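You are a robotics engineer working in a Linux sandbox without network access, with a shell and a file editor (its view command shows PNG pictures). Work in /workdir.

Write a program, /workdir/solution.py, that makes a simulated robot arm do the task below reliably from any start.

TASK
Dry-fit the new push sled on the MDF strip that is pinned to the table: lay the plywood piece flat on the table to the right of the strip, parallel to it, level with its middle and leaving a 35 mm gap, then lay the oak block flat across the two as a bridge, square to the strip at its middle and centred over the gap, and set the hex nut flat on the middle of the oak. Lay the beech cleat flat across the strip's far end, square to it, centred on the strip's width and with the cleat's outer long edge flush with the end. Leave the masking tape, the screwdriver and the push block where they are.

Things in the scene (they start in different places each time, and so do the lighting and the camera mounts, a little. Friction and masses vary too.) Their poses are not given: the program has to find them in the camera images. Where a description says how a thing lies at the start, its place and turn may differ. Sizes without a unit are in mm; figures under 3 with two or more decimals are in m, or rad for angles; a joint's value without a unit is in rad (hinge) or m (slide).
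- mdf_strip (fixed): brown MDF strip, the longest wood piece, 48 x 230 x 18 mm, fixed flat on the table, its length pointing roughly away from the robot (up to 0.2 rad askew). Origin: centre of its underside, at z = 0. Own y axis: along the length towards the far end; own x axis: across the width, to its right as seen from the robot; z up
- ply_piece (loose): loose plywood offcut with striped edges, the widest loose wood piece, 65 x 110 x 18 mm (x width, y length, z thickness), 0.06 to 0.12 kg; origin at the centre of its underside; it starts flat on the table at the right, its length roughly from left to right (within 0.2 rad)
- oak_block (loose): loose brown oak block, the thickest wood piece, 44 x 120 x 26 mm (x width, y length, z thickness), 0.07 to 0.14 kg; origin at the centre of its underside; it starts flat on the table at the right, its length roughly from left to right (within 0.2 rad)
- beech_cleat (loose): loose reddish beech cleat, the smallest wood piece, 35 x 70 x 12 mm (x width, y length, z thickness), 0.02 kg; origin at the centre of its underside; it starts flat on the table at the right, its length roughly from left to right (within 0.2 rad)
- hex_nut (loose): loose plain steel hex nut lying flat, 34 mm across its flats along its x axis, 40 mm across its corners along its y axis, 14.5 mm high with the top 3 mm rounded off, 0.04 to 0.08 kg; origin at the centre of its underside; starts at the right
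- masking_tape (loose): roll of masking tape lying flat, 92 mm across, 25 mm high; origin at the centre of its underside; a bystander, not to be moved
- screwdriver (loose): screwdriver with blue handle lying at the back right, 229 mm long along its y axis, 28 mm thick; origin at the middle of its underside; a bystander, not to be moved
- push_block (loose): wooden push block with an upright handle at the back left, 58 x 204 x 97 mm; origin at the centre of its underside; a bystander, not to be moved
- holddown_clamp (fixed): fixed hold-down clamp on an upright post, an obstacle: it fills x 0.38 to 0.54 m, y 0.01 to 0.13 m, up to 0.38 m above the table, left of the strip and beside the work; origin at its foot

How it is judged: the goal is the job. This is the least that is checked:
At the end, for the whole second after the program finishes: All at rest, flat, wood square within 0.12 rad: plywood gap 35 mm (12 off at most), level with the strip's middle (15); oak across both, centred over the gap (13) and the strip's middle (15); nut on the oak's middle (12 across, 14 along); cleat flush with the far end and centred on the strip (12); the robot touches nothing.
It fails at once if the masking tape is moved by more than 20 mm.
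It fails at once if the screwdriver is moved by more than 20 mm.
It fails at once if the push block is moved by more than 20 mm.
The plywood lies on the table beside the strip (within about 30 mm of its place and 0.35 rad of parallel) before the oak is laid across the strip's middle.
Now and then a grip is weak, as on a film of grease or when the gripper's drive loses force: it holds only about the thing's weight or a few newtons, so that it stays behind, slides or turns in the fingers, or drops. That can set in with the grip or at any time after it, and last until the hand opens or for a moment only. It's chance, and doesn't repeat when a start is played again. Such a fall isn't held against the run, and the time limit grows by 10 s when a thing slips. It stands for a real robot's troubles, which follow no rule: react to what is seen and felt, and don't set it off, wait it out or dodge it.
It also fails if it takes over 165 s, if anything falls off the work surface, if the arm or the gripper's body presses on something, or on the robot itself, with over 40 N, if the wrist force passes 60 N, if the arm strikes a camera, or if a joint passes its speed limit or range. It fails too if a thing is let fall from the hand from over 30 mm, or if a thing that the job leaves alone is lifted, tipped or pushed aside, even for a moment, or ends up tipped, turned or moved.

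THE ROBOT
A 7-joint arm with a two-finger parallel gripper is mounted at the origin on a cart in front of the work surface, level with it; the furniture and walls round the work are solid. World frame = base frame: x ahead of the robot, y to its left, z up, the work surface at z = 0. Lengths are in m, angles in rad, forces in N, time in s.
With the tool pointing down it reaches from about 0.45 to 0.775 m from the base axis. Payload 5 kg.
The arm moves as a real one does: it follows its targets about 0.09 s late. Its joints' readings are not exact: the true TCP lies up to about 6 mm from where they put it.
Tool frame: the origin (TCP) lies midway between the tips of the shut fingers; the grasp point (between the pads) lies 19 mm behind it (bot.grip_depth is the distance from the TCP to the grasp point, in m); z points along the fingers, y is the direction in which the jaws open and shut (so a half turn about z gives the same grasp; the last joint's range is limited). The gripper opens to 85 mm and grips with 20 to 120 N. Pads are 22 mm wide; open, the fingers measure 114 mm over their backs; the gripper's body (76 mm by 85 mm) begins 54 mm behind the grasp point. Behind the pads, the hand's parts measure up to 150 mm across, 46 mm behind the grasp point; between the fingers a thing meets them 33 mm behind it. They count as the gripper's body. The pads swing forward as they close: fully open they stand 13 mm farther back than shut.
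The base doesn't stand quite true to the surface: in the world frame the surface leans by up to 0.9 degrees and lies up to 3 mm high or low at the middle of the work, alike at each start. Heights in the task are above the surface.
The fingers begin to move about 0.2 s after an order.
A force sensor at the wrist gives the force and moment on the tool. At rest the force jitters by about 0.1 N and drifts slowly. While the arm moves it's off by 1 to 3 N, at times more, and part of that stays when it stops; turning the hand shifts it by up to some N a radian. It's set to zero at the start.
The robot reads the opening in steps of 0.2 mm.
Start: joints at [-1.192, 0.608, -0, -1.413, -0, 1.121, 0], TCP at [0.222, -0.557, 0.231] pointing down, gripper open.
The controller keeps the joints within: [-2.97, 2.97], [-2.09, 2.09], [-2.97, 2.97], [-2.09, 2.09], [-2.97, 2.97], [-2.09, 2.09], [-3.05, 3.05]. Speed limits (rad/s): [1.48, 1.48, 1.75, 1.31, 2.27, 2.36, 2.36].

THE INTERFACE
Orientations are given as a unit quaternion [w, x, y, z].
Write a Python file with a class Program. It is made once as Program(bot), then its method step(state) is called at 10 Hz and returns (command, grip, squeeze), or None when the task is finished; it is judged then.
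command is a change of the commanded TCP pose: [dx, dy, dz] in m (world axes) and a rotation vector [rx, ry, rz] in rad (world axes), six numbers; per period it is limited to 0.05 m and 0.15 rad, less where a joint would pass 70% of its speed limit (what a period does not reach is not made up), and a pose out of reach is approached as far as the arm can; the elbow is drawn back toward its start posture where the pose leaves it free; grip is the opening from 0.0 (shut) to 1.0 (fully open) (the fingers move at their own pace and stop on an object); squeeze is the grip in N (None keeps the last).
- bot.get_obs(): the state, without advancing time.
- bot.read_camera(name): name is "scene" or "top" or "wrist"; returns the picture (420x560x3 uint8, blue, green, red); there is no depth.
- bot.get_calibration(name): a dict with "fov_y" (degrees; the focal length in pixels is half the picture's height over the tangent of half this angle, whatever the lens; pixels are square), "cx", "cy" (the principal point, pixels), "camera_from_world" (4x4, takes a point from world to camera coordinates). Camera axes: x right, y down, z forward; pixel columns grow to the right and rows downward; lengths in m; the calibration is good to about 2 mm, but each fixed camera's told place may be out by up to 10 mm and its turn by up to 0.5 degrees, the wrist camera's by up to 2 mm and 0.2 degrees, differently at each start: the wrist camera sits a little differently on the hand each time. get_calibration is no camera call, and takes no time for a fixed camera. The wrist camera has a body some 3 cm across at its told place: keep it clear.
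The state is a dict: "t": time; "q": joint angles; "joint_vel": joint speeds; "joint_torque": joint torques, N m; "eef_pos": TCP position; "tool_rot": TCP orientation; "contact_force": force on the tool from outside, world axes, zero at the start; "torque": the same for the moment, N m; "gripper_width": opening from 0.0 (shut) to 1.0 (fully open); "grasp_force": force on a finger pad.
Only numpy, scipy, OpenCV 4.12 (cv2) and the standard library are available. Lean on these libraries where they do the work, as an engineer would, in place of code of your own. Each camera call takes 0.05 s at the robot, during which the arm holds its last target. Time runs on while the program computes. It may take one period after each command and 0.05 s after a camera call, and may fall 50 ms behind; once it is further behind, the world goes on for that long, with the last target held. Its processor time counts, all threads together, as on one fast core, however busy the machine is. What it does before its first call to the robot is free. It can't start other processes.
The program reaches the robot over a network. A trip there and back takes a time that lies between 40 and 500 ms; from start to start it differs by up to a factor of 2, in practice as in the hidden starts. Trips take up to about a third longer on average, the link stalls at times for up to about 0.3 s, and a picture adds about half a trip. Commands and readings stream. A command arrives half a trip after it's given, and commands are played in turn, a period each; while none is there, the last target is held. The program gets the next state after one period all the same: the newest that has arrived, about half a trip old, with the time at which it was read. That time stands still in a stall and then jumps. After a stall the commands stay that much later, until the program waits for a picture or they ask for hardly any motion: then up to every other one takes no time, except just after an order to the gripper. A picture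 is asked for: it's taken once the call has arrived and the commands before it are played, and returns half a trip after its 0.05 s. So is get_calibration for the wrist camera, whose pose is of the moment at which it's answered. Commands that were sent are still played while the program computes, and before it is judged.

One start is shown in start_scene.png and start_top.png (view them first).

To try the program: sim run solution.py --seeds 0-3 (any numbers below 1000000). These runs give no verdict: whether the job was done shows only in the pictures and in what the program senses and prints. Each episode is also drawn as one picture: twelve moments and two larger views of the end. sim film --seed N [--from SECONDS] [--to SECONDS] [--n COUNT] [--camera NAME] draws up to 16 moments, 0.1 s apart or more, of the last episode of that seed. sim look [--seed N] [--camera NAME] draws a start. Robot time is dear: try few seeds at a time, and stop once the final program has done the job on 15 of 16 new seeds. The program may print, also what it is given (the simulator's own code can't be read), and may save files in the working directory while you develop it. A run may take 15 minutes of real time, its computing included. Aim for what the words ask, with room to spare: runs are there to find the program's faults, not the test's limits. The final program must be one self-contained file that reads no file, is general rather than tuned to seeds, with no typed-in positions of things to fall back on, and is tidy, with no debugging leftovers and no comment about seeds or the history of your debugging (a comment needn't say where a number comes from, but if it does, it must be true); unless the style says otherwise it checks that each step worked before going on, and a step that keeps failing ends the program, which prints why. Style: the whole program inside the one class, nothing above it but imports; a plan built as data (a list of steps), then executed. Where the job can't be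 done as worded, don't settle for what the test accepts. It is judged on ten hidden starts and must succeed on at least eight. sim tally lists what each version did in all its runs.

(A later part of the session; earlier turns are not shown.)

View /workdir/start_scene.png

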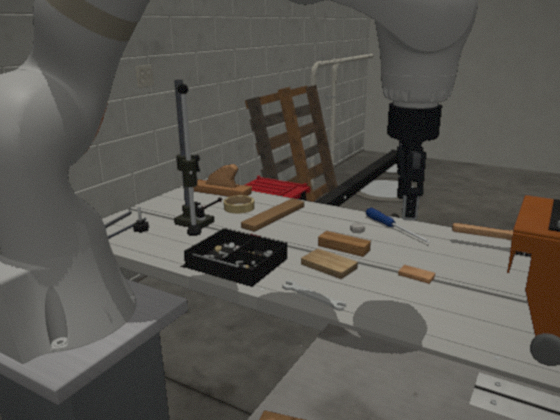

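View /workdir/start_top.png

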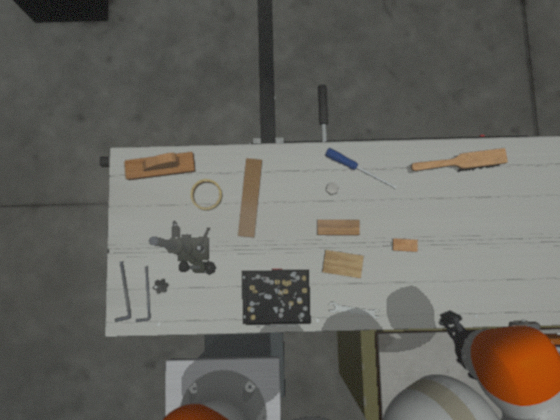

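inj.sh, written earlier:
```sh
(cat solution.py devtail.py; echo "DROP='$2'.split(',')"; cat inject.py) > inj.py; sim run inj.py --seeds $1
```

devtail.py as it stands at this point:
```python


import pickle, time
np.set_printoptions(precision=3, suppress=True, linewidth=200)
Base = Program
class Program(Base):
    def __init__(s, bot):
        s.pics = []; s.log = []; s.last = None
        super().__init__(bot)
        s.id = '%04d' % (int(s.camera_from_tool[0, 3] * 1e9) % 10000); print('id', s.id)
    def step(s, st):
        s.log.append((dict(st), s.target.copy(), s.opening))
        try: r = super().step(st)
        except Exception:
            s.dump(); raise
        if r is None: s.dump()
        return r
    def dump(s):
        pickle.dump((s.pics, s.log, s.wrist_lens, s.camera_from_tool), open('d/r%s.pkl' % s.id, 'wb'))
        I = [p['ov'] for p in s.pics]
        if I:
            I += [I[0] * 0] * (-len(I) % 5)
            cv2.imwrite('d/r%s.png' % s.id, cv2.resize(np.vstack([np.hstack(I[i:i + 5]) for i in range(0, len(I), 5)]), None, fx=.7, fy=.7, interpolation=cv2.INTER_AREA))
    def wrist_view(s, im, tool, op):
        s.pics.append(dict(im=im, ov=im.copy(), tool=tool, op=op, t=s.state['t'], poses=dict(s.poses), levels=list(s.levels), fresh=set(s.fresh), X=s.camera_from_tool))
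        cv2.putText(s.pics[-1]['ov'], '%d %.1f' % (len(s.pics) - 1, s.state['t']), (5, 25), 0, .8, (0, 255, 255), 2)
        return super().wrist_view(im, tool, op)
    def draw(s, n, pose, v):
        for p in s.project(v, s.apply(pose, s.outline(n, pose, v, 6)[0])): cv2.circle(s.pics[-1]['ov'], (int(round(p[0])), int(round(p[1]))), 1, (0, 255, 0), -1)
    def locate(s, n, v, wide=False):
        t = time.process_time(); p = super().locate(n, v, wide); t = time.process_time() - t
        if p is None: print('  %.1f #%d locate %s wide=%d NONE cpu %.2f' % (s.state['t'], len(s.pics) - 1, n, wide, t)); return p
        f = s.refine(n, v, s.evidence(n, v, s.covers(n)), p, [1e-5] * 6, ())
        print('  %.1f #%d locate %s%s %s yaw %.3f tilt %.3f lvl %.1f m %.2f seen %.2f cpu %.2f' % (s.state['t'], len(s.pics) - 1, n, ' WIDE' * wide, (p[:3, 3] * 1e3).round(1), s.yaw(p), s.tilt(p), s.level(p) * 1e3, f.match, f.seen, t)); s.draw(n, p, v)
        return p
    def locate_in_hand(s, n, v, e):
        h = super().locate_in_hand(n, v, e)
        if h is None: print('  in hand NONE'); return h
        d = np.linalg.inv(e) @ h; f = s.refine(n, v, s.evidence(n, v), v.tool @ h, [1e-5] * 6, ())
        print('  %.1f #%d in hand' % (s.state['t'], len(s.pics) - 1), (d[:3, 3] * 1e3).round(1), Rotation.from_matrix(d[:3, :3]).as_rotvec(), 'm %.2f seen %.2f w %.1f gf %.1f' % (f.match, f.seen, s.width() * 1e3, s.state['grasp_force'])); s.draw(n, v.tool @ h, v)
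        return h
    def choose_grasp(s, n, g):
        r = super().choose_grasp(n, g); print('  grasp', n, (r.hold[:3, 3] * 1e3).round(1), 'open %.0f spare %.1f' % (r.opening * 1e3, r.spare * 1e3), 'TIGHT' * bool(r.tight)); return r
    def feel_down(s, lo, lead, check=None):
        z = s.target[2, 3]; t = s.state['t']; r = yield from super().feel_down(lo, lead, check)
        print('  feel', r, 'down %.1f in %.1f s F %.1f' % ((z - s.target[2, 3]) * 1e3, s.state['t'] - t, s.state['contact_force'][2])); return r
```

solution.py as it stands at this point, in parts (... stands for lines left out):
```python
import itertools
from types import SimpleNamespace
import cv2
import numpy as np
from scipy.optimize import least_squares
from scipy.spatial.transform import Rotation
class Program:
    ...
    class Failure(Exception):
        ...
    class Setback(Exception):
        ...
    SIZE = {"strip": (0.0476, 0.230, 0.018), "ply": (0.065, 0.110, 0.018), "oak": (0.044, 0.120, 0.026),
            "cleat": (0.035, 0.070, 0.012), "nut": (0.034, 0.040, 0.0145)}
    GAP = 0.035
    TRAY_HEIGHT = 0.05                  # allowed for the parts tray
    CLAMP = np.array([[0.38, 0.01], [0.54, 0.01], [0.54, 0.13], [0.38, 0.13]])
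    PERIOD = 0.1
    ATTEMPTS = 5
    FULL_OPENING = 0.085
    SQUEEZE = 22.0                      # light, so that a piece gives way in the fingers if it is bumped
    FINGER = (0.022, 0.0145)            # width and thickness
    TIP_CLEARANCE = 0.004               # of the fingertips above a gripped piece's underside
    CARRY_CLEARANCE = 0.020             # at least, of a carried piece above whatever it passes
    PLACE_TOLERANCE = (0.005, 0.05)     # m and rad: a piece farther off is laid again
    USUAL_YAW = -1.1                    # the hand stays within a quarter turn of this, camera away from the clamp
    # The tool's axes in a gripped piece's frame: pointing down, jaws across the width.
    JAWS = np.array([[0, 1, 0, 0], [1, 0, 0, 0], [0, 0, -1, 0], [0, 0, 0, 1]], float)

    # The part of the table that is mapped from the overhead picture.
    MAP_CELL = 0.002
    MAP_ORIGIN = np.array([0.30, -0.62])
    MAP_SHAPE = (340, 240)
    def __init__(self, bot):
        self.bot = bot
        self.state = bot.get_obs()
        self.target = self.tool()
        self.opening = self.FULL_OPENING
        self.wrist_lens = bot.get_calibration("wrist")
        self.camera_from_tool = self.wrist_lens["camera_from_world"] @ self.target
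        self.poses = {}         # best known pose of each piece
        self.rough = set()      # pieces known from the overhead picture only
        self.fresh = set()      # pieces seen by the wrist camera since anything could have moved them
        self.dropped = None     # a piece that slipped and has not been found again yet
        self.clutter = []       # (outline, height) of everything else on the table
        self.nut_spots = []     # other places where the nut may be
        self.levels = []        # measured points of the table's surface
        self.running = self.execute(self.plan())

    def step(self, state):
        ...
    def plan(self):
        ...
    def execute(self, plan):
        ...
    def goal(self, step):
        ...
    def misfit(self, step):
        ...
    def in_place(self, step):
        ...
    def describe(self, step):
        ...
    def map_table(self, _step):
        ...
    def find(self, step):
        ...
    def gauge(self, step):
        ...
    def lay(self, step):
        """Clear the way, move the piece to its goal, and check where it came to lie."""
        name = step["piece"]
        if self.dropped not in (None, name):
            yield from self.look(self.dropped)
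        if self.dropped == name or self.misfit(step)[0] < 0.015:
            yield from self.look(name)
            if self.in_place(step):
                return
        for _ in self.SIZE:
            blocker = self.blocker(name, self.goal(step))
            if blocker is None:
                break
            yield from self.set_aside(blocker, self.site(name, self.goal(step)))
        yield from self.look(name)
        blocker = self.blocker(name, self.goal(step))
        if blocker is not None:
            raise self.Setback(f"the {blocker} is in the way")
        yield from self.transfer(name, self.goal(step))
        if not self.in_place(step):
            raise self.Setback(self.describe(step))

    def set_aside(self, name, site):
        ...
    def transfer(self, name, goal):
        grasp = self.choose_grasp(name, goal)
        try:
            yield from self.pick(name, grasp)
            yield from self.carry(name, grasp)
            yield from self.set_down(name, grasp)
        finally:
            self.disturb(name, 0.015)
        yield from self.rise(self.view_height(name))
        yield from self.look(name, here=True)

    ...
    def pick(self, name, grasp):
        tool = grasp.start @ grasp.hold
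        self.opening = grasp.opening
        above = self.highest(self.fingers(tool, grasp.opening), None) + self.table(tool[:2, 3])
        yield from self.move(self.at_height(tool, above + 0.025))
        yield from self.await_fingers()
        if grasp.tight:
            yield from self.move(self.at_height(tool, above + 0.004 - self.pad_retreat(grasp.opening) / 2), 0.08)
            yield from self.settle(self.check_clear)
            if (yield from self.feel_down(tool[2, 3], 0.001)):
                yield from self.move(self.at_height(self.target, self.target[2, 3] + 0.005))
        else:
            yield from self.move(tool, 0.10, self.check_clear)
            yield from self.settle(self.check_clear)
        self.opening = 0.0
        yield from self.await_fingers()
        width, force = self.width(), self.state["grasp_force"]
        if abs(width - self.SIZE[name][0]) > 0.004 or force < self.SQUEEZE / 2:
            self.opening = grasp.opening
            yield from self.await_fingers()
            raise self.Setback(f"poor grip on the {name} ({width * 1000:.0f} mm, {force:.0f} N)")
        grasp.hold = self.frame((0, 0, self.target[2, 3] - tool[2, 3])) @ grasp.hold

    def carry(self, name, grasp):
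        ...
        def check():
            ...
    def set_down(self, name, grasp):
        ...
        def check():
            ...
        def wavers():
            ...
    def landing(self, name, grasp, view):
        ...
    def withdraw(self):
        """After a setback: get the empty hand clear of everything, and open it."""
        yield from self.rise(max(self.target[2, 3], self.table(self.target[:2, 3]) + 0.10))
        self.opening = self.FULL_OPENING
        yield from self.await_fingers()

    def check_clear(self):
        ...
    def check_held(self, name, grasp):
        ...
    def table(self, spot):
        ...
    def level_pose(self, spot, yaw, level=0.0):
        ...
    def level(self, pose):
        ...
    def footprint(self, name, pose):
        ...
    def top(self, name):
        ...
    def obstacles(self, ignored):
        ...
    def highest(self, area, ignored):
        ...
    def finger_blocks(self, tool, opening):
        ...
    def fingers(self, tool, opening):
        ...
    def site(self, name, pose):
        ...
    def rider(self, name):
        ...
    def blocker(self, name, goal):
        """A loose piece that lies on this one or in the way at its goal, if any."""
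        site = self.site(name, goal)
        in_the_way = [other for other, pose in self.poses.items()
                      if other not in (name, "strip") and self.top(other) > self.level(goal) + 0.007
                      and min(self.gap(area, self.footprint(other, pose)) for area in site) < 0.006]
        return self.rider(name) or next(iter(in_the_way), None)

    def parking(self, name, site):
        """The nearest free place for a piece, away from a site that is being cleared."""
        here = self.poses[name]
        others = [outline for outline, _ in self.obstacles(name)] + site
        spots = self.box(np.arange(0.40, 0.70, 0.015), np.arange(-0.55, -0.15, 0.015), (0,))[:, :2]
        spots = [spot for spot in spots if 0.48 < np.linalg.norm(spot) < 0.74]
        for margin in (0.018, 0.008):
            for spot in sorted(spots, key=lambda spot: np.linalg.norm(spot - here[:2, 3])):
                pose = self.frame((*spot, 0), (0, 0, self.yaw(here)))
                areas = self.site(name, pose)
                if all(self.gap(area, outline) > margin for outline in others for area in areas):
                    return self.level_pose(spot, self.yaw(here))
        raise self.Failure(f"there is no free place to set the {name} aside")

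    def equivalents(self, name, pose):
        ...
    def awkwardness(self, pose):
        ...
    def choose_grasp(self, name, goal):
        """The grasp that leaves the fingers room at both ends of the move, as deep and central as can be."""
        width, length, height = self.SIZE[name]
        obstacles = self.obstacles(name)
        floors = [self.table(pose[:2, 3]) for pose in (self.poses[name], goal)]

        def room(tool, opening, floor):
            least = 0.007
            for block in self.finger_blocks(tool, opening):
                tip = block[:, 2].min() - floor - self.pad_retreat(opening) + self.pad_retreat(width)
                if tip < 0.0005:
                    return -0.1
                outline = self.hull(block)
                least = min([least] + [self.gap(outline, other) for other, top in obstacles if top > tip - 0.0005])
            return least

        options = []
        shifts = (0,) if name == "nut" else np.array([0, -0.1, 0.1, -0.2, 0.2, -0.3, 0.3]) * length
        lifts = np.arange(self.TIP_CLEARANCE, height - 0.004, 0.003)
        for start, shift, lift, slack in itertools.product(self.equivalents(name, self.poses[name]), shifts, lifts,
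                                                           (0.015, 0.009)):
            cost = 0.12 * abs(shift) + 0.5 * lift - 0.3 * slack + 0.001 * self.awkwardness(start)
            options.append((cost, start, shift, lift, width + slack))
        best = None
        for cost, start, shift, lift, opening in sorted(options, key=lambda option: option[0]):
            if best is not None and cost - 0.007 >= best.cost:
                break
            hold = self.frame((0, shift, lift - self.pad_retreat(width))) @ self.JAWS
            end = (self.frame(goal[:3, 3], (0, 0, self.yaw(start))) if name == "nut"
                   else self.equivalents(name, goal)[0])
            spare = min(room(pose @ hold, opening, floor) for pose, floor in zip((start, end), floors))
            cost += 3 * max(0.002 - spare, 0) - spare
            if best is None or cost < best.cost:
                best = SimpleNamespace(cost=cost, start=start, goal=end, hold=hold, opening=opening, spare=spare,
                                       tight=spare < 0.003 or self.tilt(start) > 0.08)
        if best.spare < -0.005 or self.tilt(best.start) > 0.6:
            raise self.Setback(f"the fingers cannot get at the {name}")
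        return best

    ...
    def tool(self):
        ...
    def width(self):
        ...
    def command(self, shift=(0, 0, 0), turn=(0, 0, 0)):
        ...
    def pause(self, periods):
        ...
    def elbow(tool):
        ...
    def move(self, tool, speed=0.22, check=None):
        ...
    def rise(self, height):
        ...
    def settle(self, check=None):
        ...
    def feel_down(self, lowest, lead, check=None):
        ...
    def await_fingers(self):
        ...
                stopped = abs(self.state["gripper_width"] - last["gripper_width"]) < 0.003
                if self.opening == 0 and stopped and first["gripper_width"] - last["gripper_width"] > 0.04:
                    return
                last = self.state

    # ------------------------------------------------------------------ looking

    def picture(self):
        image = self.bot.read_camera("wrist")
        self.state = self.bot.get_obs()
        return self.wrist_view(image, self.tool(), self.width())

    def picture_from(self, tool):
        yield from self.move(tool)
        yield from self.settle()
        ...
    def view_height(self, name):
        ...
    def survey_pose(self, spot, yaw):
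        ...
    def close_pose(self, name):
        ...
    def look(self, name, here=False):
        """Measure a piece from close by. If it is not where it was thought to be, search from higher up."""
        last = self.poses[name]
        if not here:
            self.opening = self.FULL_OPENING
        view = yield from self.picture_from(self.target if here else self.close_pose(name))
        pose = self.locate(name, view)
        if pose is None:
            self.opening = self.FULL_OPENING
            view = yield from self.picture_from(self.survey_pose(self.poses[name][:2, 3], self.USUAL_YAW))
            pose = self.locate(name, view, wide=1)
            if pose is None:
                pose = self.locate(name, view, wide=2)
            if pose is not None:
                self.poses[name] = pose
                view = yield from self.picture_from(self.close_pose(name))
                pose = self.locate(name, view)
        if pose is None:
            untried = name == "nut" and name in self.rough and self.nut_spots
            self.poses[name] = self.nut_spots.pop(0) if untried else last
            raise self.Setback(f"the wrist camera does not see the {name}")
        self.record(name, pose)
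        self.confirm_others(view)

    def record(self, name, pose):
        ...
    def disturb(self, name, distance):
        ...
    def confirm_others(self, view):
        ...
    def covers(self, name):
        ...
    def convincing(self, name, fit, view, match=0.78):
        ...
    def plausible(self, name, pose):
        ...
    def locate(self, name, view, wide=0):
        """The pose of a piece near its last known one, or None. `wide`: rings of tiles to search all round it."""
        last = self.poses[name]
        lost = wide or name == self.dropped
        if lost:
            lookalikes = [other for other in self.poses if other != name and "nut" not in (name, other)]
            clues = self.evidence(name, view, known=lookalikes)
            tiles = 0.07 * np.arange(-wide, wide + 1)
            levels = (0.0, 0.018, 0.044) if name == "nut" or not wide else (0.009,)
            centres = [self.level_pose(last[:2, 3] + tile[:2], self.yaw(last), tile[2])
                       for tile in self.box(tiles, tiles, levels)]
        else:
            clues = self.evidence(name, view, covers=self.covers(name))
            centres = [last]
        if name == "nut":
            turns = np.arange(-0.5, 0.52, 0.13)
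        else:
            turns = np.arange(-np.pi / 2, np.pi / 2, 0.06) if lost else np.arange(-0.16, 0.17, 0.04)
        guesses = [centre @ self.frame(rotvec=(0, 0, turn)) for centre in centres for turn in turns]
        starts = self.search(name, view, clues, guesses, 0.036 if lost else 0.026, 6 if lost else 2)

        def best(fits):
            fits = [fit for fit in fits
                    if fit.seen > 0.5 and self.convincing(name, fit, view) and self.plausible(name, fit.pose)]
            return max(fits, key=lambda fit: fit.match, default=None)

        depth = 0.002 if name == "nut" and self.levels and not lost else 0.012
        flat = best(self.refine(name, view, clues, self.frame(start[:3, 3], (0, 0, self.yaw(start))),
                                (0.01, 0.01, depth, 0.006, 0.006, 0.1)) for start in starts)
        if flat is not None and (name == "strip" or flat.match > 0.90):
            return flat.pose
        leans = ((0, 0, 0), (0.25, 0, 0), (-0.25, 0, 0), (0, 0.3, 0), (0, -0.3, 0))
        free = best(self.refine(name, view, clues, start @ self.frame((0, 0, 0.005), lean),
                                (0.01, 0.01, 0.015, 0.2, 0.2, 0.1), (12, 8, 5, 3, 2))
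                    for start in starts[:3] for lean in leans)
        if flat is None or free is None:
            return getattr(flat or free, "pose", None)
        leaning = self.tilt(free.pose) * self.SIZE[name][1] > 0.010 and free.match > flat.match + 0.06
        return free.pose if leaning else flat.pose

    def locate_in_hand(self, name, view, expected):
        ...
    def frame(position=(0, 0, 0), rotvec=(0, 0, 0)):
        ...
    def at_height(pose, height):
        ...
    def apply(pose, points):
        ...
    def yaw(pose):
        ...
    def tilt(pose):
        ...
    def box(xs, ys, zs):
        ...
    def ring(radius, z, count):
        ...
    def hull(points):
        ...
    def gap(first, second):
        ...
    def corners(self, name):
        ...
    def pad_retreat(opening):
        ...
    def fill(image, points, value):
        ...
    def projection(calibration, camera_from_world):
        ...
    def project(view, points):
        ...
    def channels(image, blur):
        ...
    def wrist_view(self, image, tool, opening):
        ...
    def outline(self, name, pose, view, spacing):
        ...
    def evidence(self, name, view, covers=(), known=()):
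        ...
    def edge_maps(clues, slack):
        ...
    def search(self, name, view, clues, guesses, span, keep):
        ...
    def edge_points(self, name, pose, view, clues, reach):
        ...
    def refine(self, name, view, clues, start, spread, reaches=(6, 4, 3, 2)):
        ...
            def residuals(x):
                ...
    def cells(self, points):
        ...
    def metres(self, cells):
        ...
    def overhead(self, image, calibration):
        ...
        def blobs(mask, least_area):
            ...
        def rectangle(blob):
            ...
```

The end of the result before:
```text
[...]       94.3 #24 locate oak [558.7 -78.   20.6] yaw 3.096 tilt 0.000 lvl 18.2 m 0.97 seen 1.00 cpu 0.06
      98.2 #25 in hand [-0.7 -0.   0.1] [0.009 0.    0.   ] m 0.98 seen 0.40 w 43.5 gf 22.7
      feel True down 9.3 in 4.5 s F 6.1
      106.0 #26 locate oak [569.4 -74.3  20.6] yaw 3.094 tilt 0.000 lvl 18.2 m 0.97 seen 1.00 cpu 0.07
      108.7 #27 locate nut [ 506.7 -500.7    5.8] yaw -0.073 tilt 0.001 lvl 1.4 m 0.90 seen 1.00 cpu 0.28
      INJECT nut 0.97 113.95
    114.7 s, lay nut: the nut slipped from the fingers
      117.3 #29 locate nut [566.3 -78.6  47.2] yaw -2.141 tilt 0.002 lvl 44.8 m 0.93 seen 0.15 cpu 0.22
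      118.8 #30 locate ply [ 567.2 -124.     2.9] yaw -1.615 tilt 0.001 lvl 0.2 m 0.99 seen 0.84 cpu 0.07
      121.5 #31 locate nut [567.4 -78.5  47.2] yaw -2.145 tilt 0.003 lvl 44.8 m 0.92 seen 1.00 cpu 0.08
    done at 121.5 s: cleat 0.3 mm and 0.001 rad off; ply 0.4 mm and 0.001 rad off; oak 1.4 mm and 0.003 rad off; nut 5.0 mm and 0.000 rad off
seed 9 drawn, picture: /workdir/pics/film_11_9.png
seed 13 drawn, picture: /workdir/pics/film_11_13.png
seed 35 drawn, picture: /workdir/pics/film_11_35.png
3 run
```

```bash
cd /workdir; python3 - <<'E'
s=open('solution.py').read()
def rep(a,b):
    global s
    assert s.count(a)==1,a
    s=s.replace(a,b)
def between(a,b,new):
    global s
    i=s.index(a);j=s.index(b,i);s=s[:i]+new+s[j:]
rep("PLACE_TOLERANCE = (0.005, 0.05) ","PLACE_TOLERANCE = (0.004, 0.05) ")
rep("""        self.clutter = []       # (out""","""        self.watched = None     # the piece that the hand has just measured and still hovers over
        self.clutter = []       # (out""")
rep("""        if self.dropped not in (None, name):
            yield from self.look(self.dropped)
        if self.dropped == name or self.misfit(step)[0] < 0.015:
            yield from self.look(name)
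            if self.in_place(step):
                return
""","""        if self.dropped:
            yield from self.look(self.dropped)
        if name not in self.fresh and self.misfit(step)[0] < 0.015:
            yield from self.look(name)
        if self.in_place(step):
            return
""")
rep("""        grasp = self.choose_grasp(name, goal)
        try:""","""        grasp = self.choose_grasp(name, goal)
        if grasp is None:
            raise self.Setback(f"the fingers cannot get at the {name}")
        try:""")
rep("""        yield from self.look(name)
        blocker = self.blocker(name, self.goal(step))
        if blocker is not None:
            raise self.Setback(f"the {blocker} is in the way")
""","""        yield from self.look(name)
        blocker = self.blocker(name, self.goal(step))
        if blocker is not None:
            raise self.Setback(f"the {blocker} is in the way")
        neighbour = self.neighbour(name)
        if neighbour is not None and self.choose_grasp(name, self.goal(step)) is None:
            yield from self.set_aside(neighbour, self.site(name, self.poses[name]) + self.site(name, self.goal(step)))
            yield from self.look(name)
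""")
rep('''    def parking(self''','''    def neighbour(self, name):
        """A loose piece close enough beside this one to keep the fingers out, if any."""
        outline = self.footprint(name, self.poses[name])
        gaps = {other: self.gap(outline, self.footprint(other, pose)) for other, pose in self.poses.items()
                if other not in (name, "strip") and self.rider(other) != name}
        return min((other for other in gaps if gaps[other] < 0.02), key=gaps.get, default=None)

    def parking(self''')
rep("""        if best.spare < -0.005 or self.tilt(best.start) > 0.6:
            raise self.Setback(f"the fingers cannot get at the {name}")
        return best""","""        return best if best.spare > -0.003 and self.tilt(best.start) < 0.6 else None""")
rep('''as deep and central as can be."""''','''as deep and central as can be, or None."""''')
between("""        options = []
""","""        best = None
""","""        # Wood may be gripped off its middle; the nut askew to its flats, as it turns when the jaws close.
        if name == "nut":
            variants = [(0.0, skew) for skew in (0, -0.2, 0.2, -0.4, 0.4)]
        else:
            variants = [(share * length, 0.0) for share in (0, -0.1, 0.1, -0.2, 0.2, -0.3, 0.3)]
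        lifts = np.arange(self.TIP_CLEARANCE, height - 0.004, 0.003)
        options = []
        for start, (shift, skew), lift, slack in itertools.product(self.equivalents(name, self.poses[name]), variants,
                                                                   lifts, (0.015, 0.009)):
            cost = 0.12 * abs(shift) + 0.012 * abs(skew) + 0.5 * lift - 0.3 * slack + 0.001 * self.awkwardness(start)
            options.append((cost, start @ self.frame(rotvec=(0, 0, skew)), shift, lift,
                            (length if skew else width) + slack))
""")
rep("""        if abs(width - self.SIZE[name][0]) > 0.004 or force < self.SQUEEZE / 2:""","""        if not -0.004 < width - self.SIZE[name][0] < 0.007 or force < self.SQUEEZE / 2:""")
rep('''        """After a setback: get the empty hand clear of everything, and open it."""
''','''        """After a setback: put down whatever is still caught in the fingers, get clear, and open them."""
        self.watched = None
        if self.opening == 0:
            yield from self.pause(5)
            if self.width() > 0.005 and self.state["grasp_force"] > 3:
                yield from self.feel_down(self.table(self.target[:2, 3]) + self.TIP_CLEARANCE, 0.001)
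                self.opening = min(self.width() + 0.015, self.FULL_OPENING)
                yield from self.await_fingers()
''')
rep("""        last = self.poses[name]
        if not here:""","""        if name == self.watched and name in self.fresh:
            return
        last = self.poses[name]
        if not here:""")
rep("""        self.confirm_others(view)
""","""        self.confirm_others(view)
        self.watched = name if self.tilt(pose) < 0.08 else None
""")
rep("""    def picture(self):
""","""    def picture(self):
        self.watched = None
""")
rep("""        self.watched = None
        if self.opening == 0:""","""        if self.opening == 0:""")
open('solution.py','w').write(s)
s=open('devtail.py').read()
rep("r = super().choose_grasp(n, g); print","r = super().choose_grasp(n, g)\n        if r is None: print('  grasp NONE'); return\n        print")
open('devtail.py','w').write(s)
E
cat > lean.py <<'E'


Dev = Program
class Program(Dev):
    """lays each listed piece badly the first time, so that it tips or falls"""
    def transfer(s, name, goal):
        if name in BAD and name == s.cur:
            dx, dy, dz = BAD.pop(name); print('  BAD', name)
            goal = s.frame(s.poses['strip'][:3, :3] @ (dx, dy, dz)) @ goal
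        yield from super().transfer(name, goal)
    def lay(s, step):
        s.cur = step['piece']; yield from super().lay(step)
E
(cat solution.py devtail.py; echo "BAD=dict(cleat=(.034,-.01,0),oak=(.075,0,0),nut=(0,.028,0))"; cat lean.py) > inj.py; sim run inj.py --seeds 2
(cat solution.py devtail.py; echo "BAD=dict(ply=(-.05,0,.018),oak=(0.03,-.062,0))"; cat lean.py) > inj.py; sim run inj.py --seeds 3;  sh inj.sh 35 cleat,ply,oak,nut | tail -22
```

```text
seed 2: ran (131.92 s, 15.71 s of it while the program computed)
  peaks (forces smoothed over 0.04 s; joint_speed as a share of its limit): {'wrist_N': 14.37, 'joint_speed': 0.49}
  printed:
    id 8474
      3.2 #0 locate nut [ 608.  -280.8    1.8] yaw -0.035 tilt 0.002 lvl 1.8 m 0.91 seen 1.00 cpu 0.08
      6.0 #1 locate strip [ 596.5 -104.7    2.7] yaw -1.461 tilt 0.001 lvl 2.7 m 0.99 seen 1.00 cpu 0.06
      8.6 #2 locate strip [ 598.2 -101.7    1. ] yaw -1.463 tilt 0.003 lvl -1.6 m 0.97 seen 1.00 cpu 0.06
      11.3 #3 locate cleat [ 454.2 -489.6    3.8] yaw -0.032 tilt 0.001 lvl 2.0 m 0.98 seen 1.00 cpu 0.06
      BAD cleat
      grasp cleat [0. 0. 3.] open 50 spare 7.0 
      16.9 #4 in hand [-0.8  0.2  0.5] [ 0.003 -0.001 -0.001] m 0.98 seen 0.57 w 34.3 gf 22.6
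      feel True down 5.9 in 2.8 s F 7.5
      22.6 #5 locate cleat [ 689.6 -138.2   13.9] yaw -3.026 tilt 0.289 lvl 12.0 m 0.94 seen 1.00 cpu 0.21
    22.6 s, lay cleat: cleat 45.1 mm and 0.007 rad off
      24.7 #6 locate cleat [ 690.1 -137.9   14.1] yaw -3.037 tilt 0.335 lvl 12.1 m 0.94 seen 1.00 cpu 0.19
      grasp cleat [0. 0. 3.] open 50 spare 7.0 TIGHT
      feel False down 22.4 in 6.9 s F -0.1
      35.7 #7 in hand [-1.1  2.1  1.5] [-0.09  -0.    -0.008] m 0.86 seen 0.57 w 34.1 gf 24.9
      feel True down 3.1 in 1.6 s F 5.8
      40.3 #8 locate cleat [694.9 -90.3  19.3] yaw -3.013 tilt 0.001 lvl 17.5 m 0.94 seen 1.00 cpu 0.08
      42.7 #9 locate ply [ 456.2 -331.7    3.2] yaw -0.101 tilt 0.002 lvl 0.2 m 0.98 seen 1.00 cpu 0.08
      grasp ply [ 0.   0.  -2.4] open 80 spare 7.0 
      48.6 #10 in hand [-0.9  0.3  0.5] [ 0.006  0.001 -0.   ] m 0.98 seen 0.44 w 64.3 gf 24.6
      feel True down 7.1 in 3.2 s F 12.2
      55.1 #11 locate ply [ 608.3 -194.7    2.6] yaw -1.464 tilt 0.001 lvl 0.4 m 0.98 seen 1.00 cpu 0.07
      57.9 #12 locate oak [ 538.7 -367.6    3.1] yaw -0.130 tilt 0.002 lvl -0.1 m 0.97 seen 1.00 cpu 0.07
      BAD oak
      grasp oak [0.  0.  1.9] open 59 spare 7.0 
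      62.8 #13 in hand [-0.8  0.5 -2.4] [ 0.003  0.    -0.   ] m 0.97 seen 0.40 w 43.3 gf 30.7
      feel True down 9.1 in 3.9 s F 11.3
      69.7 #14 locate oak [ 610.9 -219.5   20.7] yaw -3.035 tilt 0.002 lvl 18.2 m 0.97 seen 1.00 cpu 0.08
    69.7 s, lay oak: oak 74.7 mm and 0.001 rad off
      grasp oak [0.  0.  1.9] open 59 spare 7.0 
      74.7 #15 in hand [-0.8  0.3 -0. ] [ 0.008 -0.     0.001] m 0.96 seen 0.40 w 43.5 gf 22.6
      feel True down 9.5 in 4.1 s F 6.8
      81.9 #16 locate oak [ 602.8 -145.1   20.2] yaw -3.035 tilt 0.001 lvl 18.0 m 0.98 seen 1.00 cpu 0.06
      83.8 #17 locate nut [ 608.6 -283.1    1.3] yaw -0.038 tilt 0.001 lvl -1.5 m 0.92 seen 1.00 cpu 0.08
      BAD nut
      grasp nut [0.  0.  3.1] open 49 spare 7.0 
      88.5 #18 in hand [-0.8  0.6  2.8] [ 0.007 -0.    -0.001] m 0.92 seen 0.55 w 33.7 gf 17.0
      feel True down 8.2 in 3.7 s F 10.2
      95.0 #19 locate nut wide=0 NONE cpu 0.29
      97.0 #20 locate nut wide=1 NONE cpu 0.69
      97.0 #20 locate nut wide=2 NONE cpu 1.31
    97.0 s, lay nut: the wrist camera does not see the nut
      101.1 #21 locate ply [ 608.4 -199.6    2.7] yaw -1.595 tilt 0.002 lvl 0.3 m 0.99 seen 0.83 cpu 0.06
    101.1 s: setting the nut aside
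      104.0 #22 locate nut wide=0 NONE cpu 0.28
      105.9 #23 locate nut wide=1 NONE cpu 0.64
      105.9 #23 locate nut wide=2 NONE cpu 1.23
    105.9 s, lay ply: the wrist camera does not see the nut
    105.9 s: setting the nut aside
      109.5 #24 locate nut wide=0 NONE cpu 0.25
      111.4 #25 locate nut wide=1 NONE cpu 0.62
      111.4 #25 locate nut wide=2 NONE cpu 1.27
    111.4 s, lay ply: the wrist camera does not see the nut
    111.4 s: setting the nut aside
      115.0 #26 locate nut wide=0 NONE cpu 0.26
      116.9 #27 locate nut wide=1 NONE cpu 0.70
      116.9 #27 locate nut wide=2 NONE cpu 1.42
    116.9 s, lay ply: the wrist camera does not see the nut
    116.9 s: setting the nut aside
      120.7 #28 locate nut wide=0 NONE cpu 0.28
      122.6 #29 locate nut wide=1 NONE cpu 0.69
      122.6 #29 locate nut wide=2 NONE cpu 1.31
    122.6 s, lay ply: the wrist camera does not see the nut
    122.6 s: setting the nut aside
      126.4 #30 locate nut wide=0 NONE cpu 0.27
      128.4 #31 locate nut wide=1 NONE cpu 0.63
      128.4 #31 locate nut wide=2 NONE cpu 1.22
    128.4 s, lay ply: the wrist camera does not see the nut
    stopped at 128.0 s: 'lay ply' keeps failing: the wrist camera does not see the nut
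seed 2 drawn, picture: /workdir/pics/film_12_2.png
1 run
seed 3: ran (108.28 s, 1.66 s of it while the program computed)
  peaks (forces smoothed over 0.04 s; joint_speed as a share of its limit): {'wrist_N': 19.43, 'joint_speed': 0.47}
  printed:
    id 0689
      3.0 #0 locate nut [ 509.3 -457.4    6.9] yaw -0.186 tilt 0.003 lvl 6.9 m 0.93 seen 1.00 cpu 0.06
      5.8 #1 locate strip [596.7 -75.9   3.7] yaw -1.478 tilt 0.001 lvl 3.7 m 0.99 seen 1.00 cpu 0.06
      8.5 #2 locate strip [598.3 -75.4   2.2] yaw -1.480 tilt 0.002 lvl -1.4 m 0.97 seen 1.00 cpu 0.07
      10.8 #3 locate cleat [ 602.9 -293.1    3.7] yaw -0.087 tilt 0.002 lvl 0.7 m 0.98 seen 1.00 cpu 0.05
      grasp cleat [0. 0. 3.] open 50 spare 7.0 
      15.9 #4 in hand [-0.   0.1  0.2] [ 0.006 -0.     0.001] m 0.97 seen 0.56 w 34.1 gf 22.4
      feel True down 5.9 in 3.4 s F 6.4
      22.2 #5 locate cleat [694.7 -67.6  20.3] yaw -3.051 tilt 0.002 lvl 17.3 m 0.92 seen 1.00 cpu 0.06
      24.6 #6 locate ply [ 517.1 -295.     4.1] yaw -0.147 tilt 0.003 lvl 0.5 m 0.98 seen 1.00 cpu 0.06
      BAD ply
      grasp ply [ 0.   0.  -2.4] open 80 spare 7.0 
      30.8 #7 in hand [-0.1  0.2  0.7] [ 0.    -0.001  0.   ] m 0.97 seen 0.45 w 64.1 gf 24.6
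      feel True down 7.6 in 4.1 s F 10.4
      38.2 #8 locate ply [ 601.2 -120.3   13.5] yaw -1.485 tilt 0.354 lvl 10.4 m 0.98 seen 1.00 cpu 0.29
    38.2 s, lay ply: ply 47.3 mm and 0.006 rad off
      39.9 #9 locate ply [ 601.4 -120.3   13.7] yaw -1.485 tilt 0.355 lvl 10.5 m 0.98 seen 1.00 cpu 0.23
      grasp ply [0.  0.  3.6] open 80 spare 7.0 TIGHT
      feel False down 24.0 in 9.0 s F -0.4
      53.5 #10 in hand [-0.1  0.7  1. ] [ 0.007 -0.     0.004] m 0.98 seen 0.50 w 64.1 gf 24.5
      feel True down 7.3 in 4.0 s F 10.6
      61.3 #11 locate ply [ 605.6 -167.     3.6] yaw -1.477 tilt 0.002 lvl 0.2 m 0.98 seen 1.00 cpu 0.07
      64.0 #12 locate oak [ 409.6 -340.7    4.2] yaw 0.097 tilt 0.002 lvl 0.1 m 0.97 seen 1.00 cpu 0.08
      BAD oak
      grasp oak [0.  0.  1.9] open 59 spare 7.0 
      69.8 #13 in hand [-0.1  0.9  0.5] [ 0.006 -0.    -0.002] m 0.97 seen 0.38 w 43.5 gf 22.7
      feel True down 10.0 in 5.3 s F 13.8
      78.8 #14 locate oak [ 542.3 -152.8   21.2] yaw -3.049 tilt 0.002 lvl 17.8 m 0.97 seen 1.00 cpu 0.08
    78.8 s, lay oak: oak 68.9 mm and 0.002 rad off
      grasp oak [0.  0.  1.9] open 59 spare 7.0 
      84.2 #15 in hand [-0.1  0.4  0.2] [ 0.007 -0.    -0.001] m 0.96 seen 0.39 w 43.5 gf 22.6
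      feel True down 9.7 in 5.1 s F 10.1
      92.5 #16 locate oak [ 601.2 -117.4   21.2] yaw -3.050 tilt 0.001 lvl 18.0 m 0.98 seen 1.00 cpu 0.08
      95.3 #17 locate nut [ 508.5 -458.3    6.8] yaw -0.188 tilt 0.002 lvl 2.6 m 0.92 seen 1.00 cpu 0.08
      grasp nut [0.  0.  3.1] open 49 spare 7.0 
      100.9 #18 in hand [-0.   0.3 -0.1] [ 0.007 -0.     0.001] m 0.93 seen 0.57 w 33.5 gf 22.0
      feel True down 5.1 in 2.9 s F 8.3
      106.6 #19 locate nut [ 601.2 -117.4   48.3] yaw -2.282 tilt 0.002 lvl 45.1 m 0.91 seen 1.00 cpu 0.09
    done at 106.6 s: cleat 0.2 mm and 0.000 rad off; ply 0.5 mm and 0.003 rad off; oak 0.6 mm and 0.000 rad off; nut 0.3 mm and 0.000 rad off
seed 3 drawn, picture: /workdir/pics/film_13_3.png
1 run
      INJECT oak 0.52 47.45
    48.1 s, lay oak: the oak slipped from the fingers
      51.6 #11 locate oak [ 575.3 -206.9   19.5] yaw -3.072 tilt 0.003 lvl 18.1 m 0.98 seen 1.00 cpu 0.47
      grasp oak [0.  0.  1.9] open 59 spare 7.0 
      56.2 #12 in hand [0.  0.  0.1] [ 0.009 -0.     0.001] m 0.97 seen 0.38 w 43.5 gf 22.5
      feel True down 9.6 in 4.5 s F 10.7
      63.9 #13 locate oak [ 584.  -172.5   19.2] yaw -3.015 tilt 0.001 lvl 18.0 m 0.97 seen 1.00 cpu 0.08
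      66.4 #14 locate nut [ 482.3 -527.5    5.5] yaw -0.000 tilt 0.001 lvl 2.7 m 0.95 seen 1.00 cpu 0.08
      grasp nut [0.  0.  3.1] open 49 spare 7.0 
      INJECT nut 0.47 70.2583
    71.0 s, lay nut: the nut slipped from the fingers
      74.1 #15 locate nut wide=0 NONE cpu 0.57
      76.3 #16 locate nut WIDE [ 572.7 -276.4    3.5] yaw 2.557 tilt 0.001 lvl 1.9 m 0.91 seen 1.00 cpu 0.59
      78.5 #17 locate nut [ 573.  -275.8    2.7] yaw 2.559 tilt 0.000 lvl 1.1 m 0.91 seen 1.00 cpu 0.23
      grasp nut [0.  0.  3.1] open 55 spare 6.4 
      grasp nut [0.  0.  3.1] open 55 spare 6.4 
      83.5 #18 in hand [-0.  -0.2 -0.3] [ 0.001  0.    -0.   ] m 0.80 seen 0.65 w 36.9 gf 22.1
      feel True down 5.6 in 2.6 s F 8.9
      89.0 #19 locate nut [ 584.2 -171.4   46. ] yaw -2.678 tilt 0.002 lvl 44.7 m 0.94 seen 1.00 cpu 0.09
    done at 89.0 s: cleat 1.8 mm and 0.006 rad off; ply 0.9 mm and 0.003 rad off; oak 0.3 mm and 0.002 rad off; nut 1.3 mm and 0.000 rad off
seed 35 drawn, picture: /workdir/pics/film_14_35.png
1 run
```

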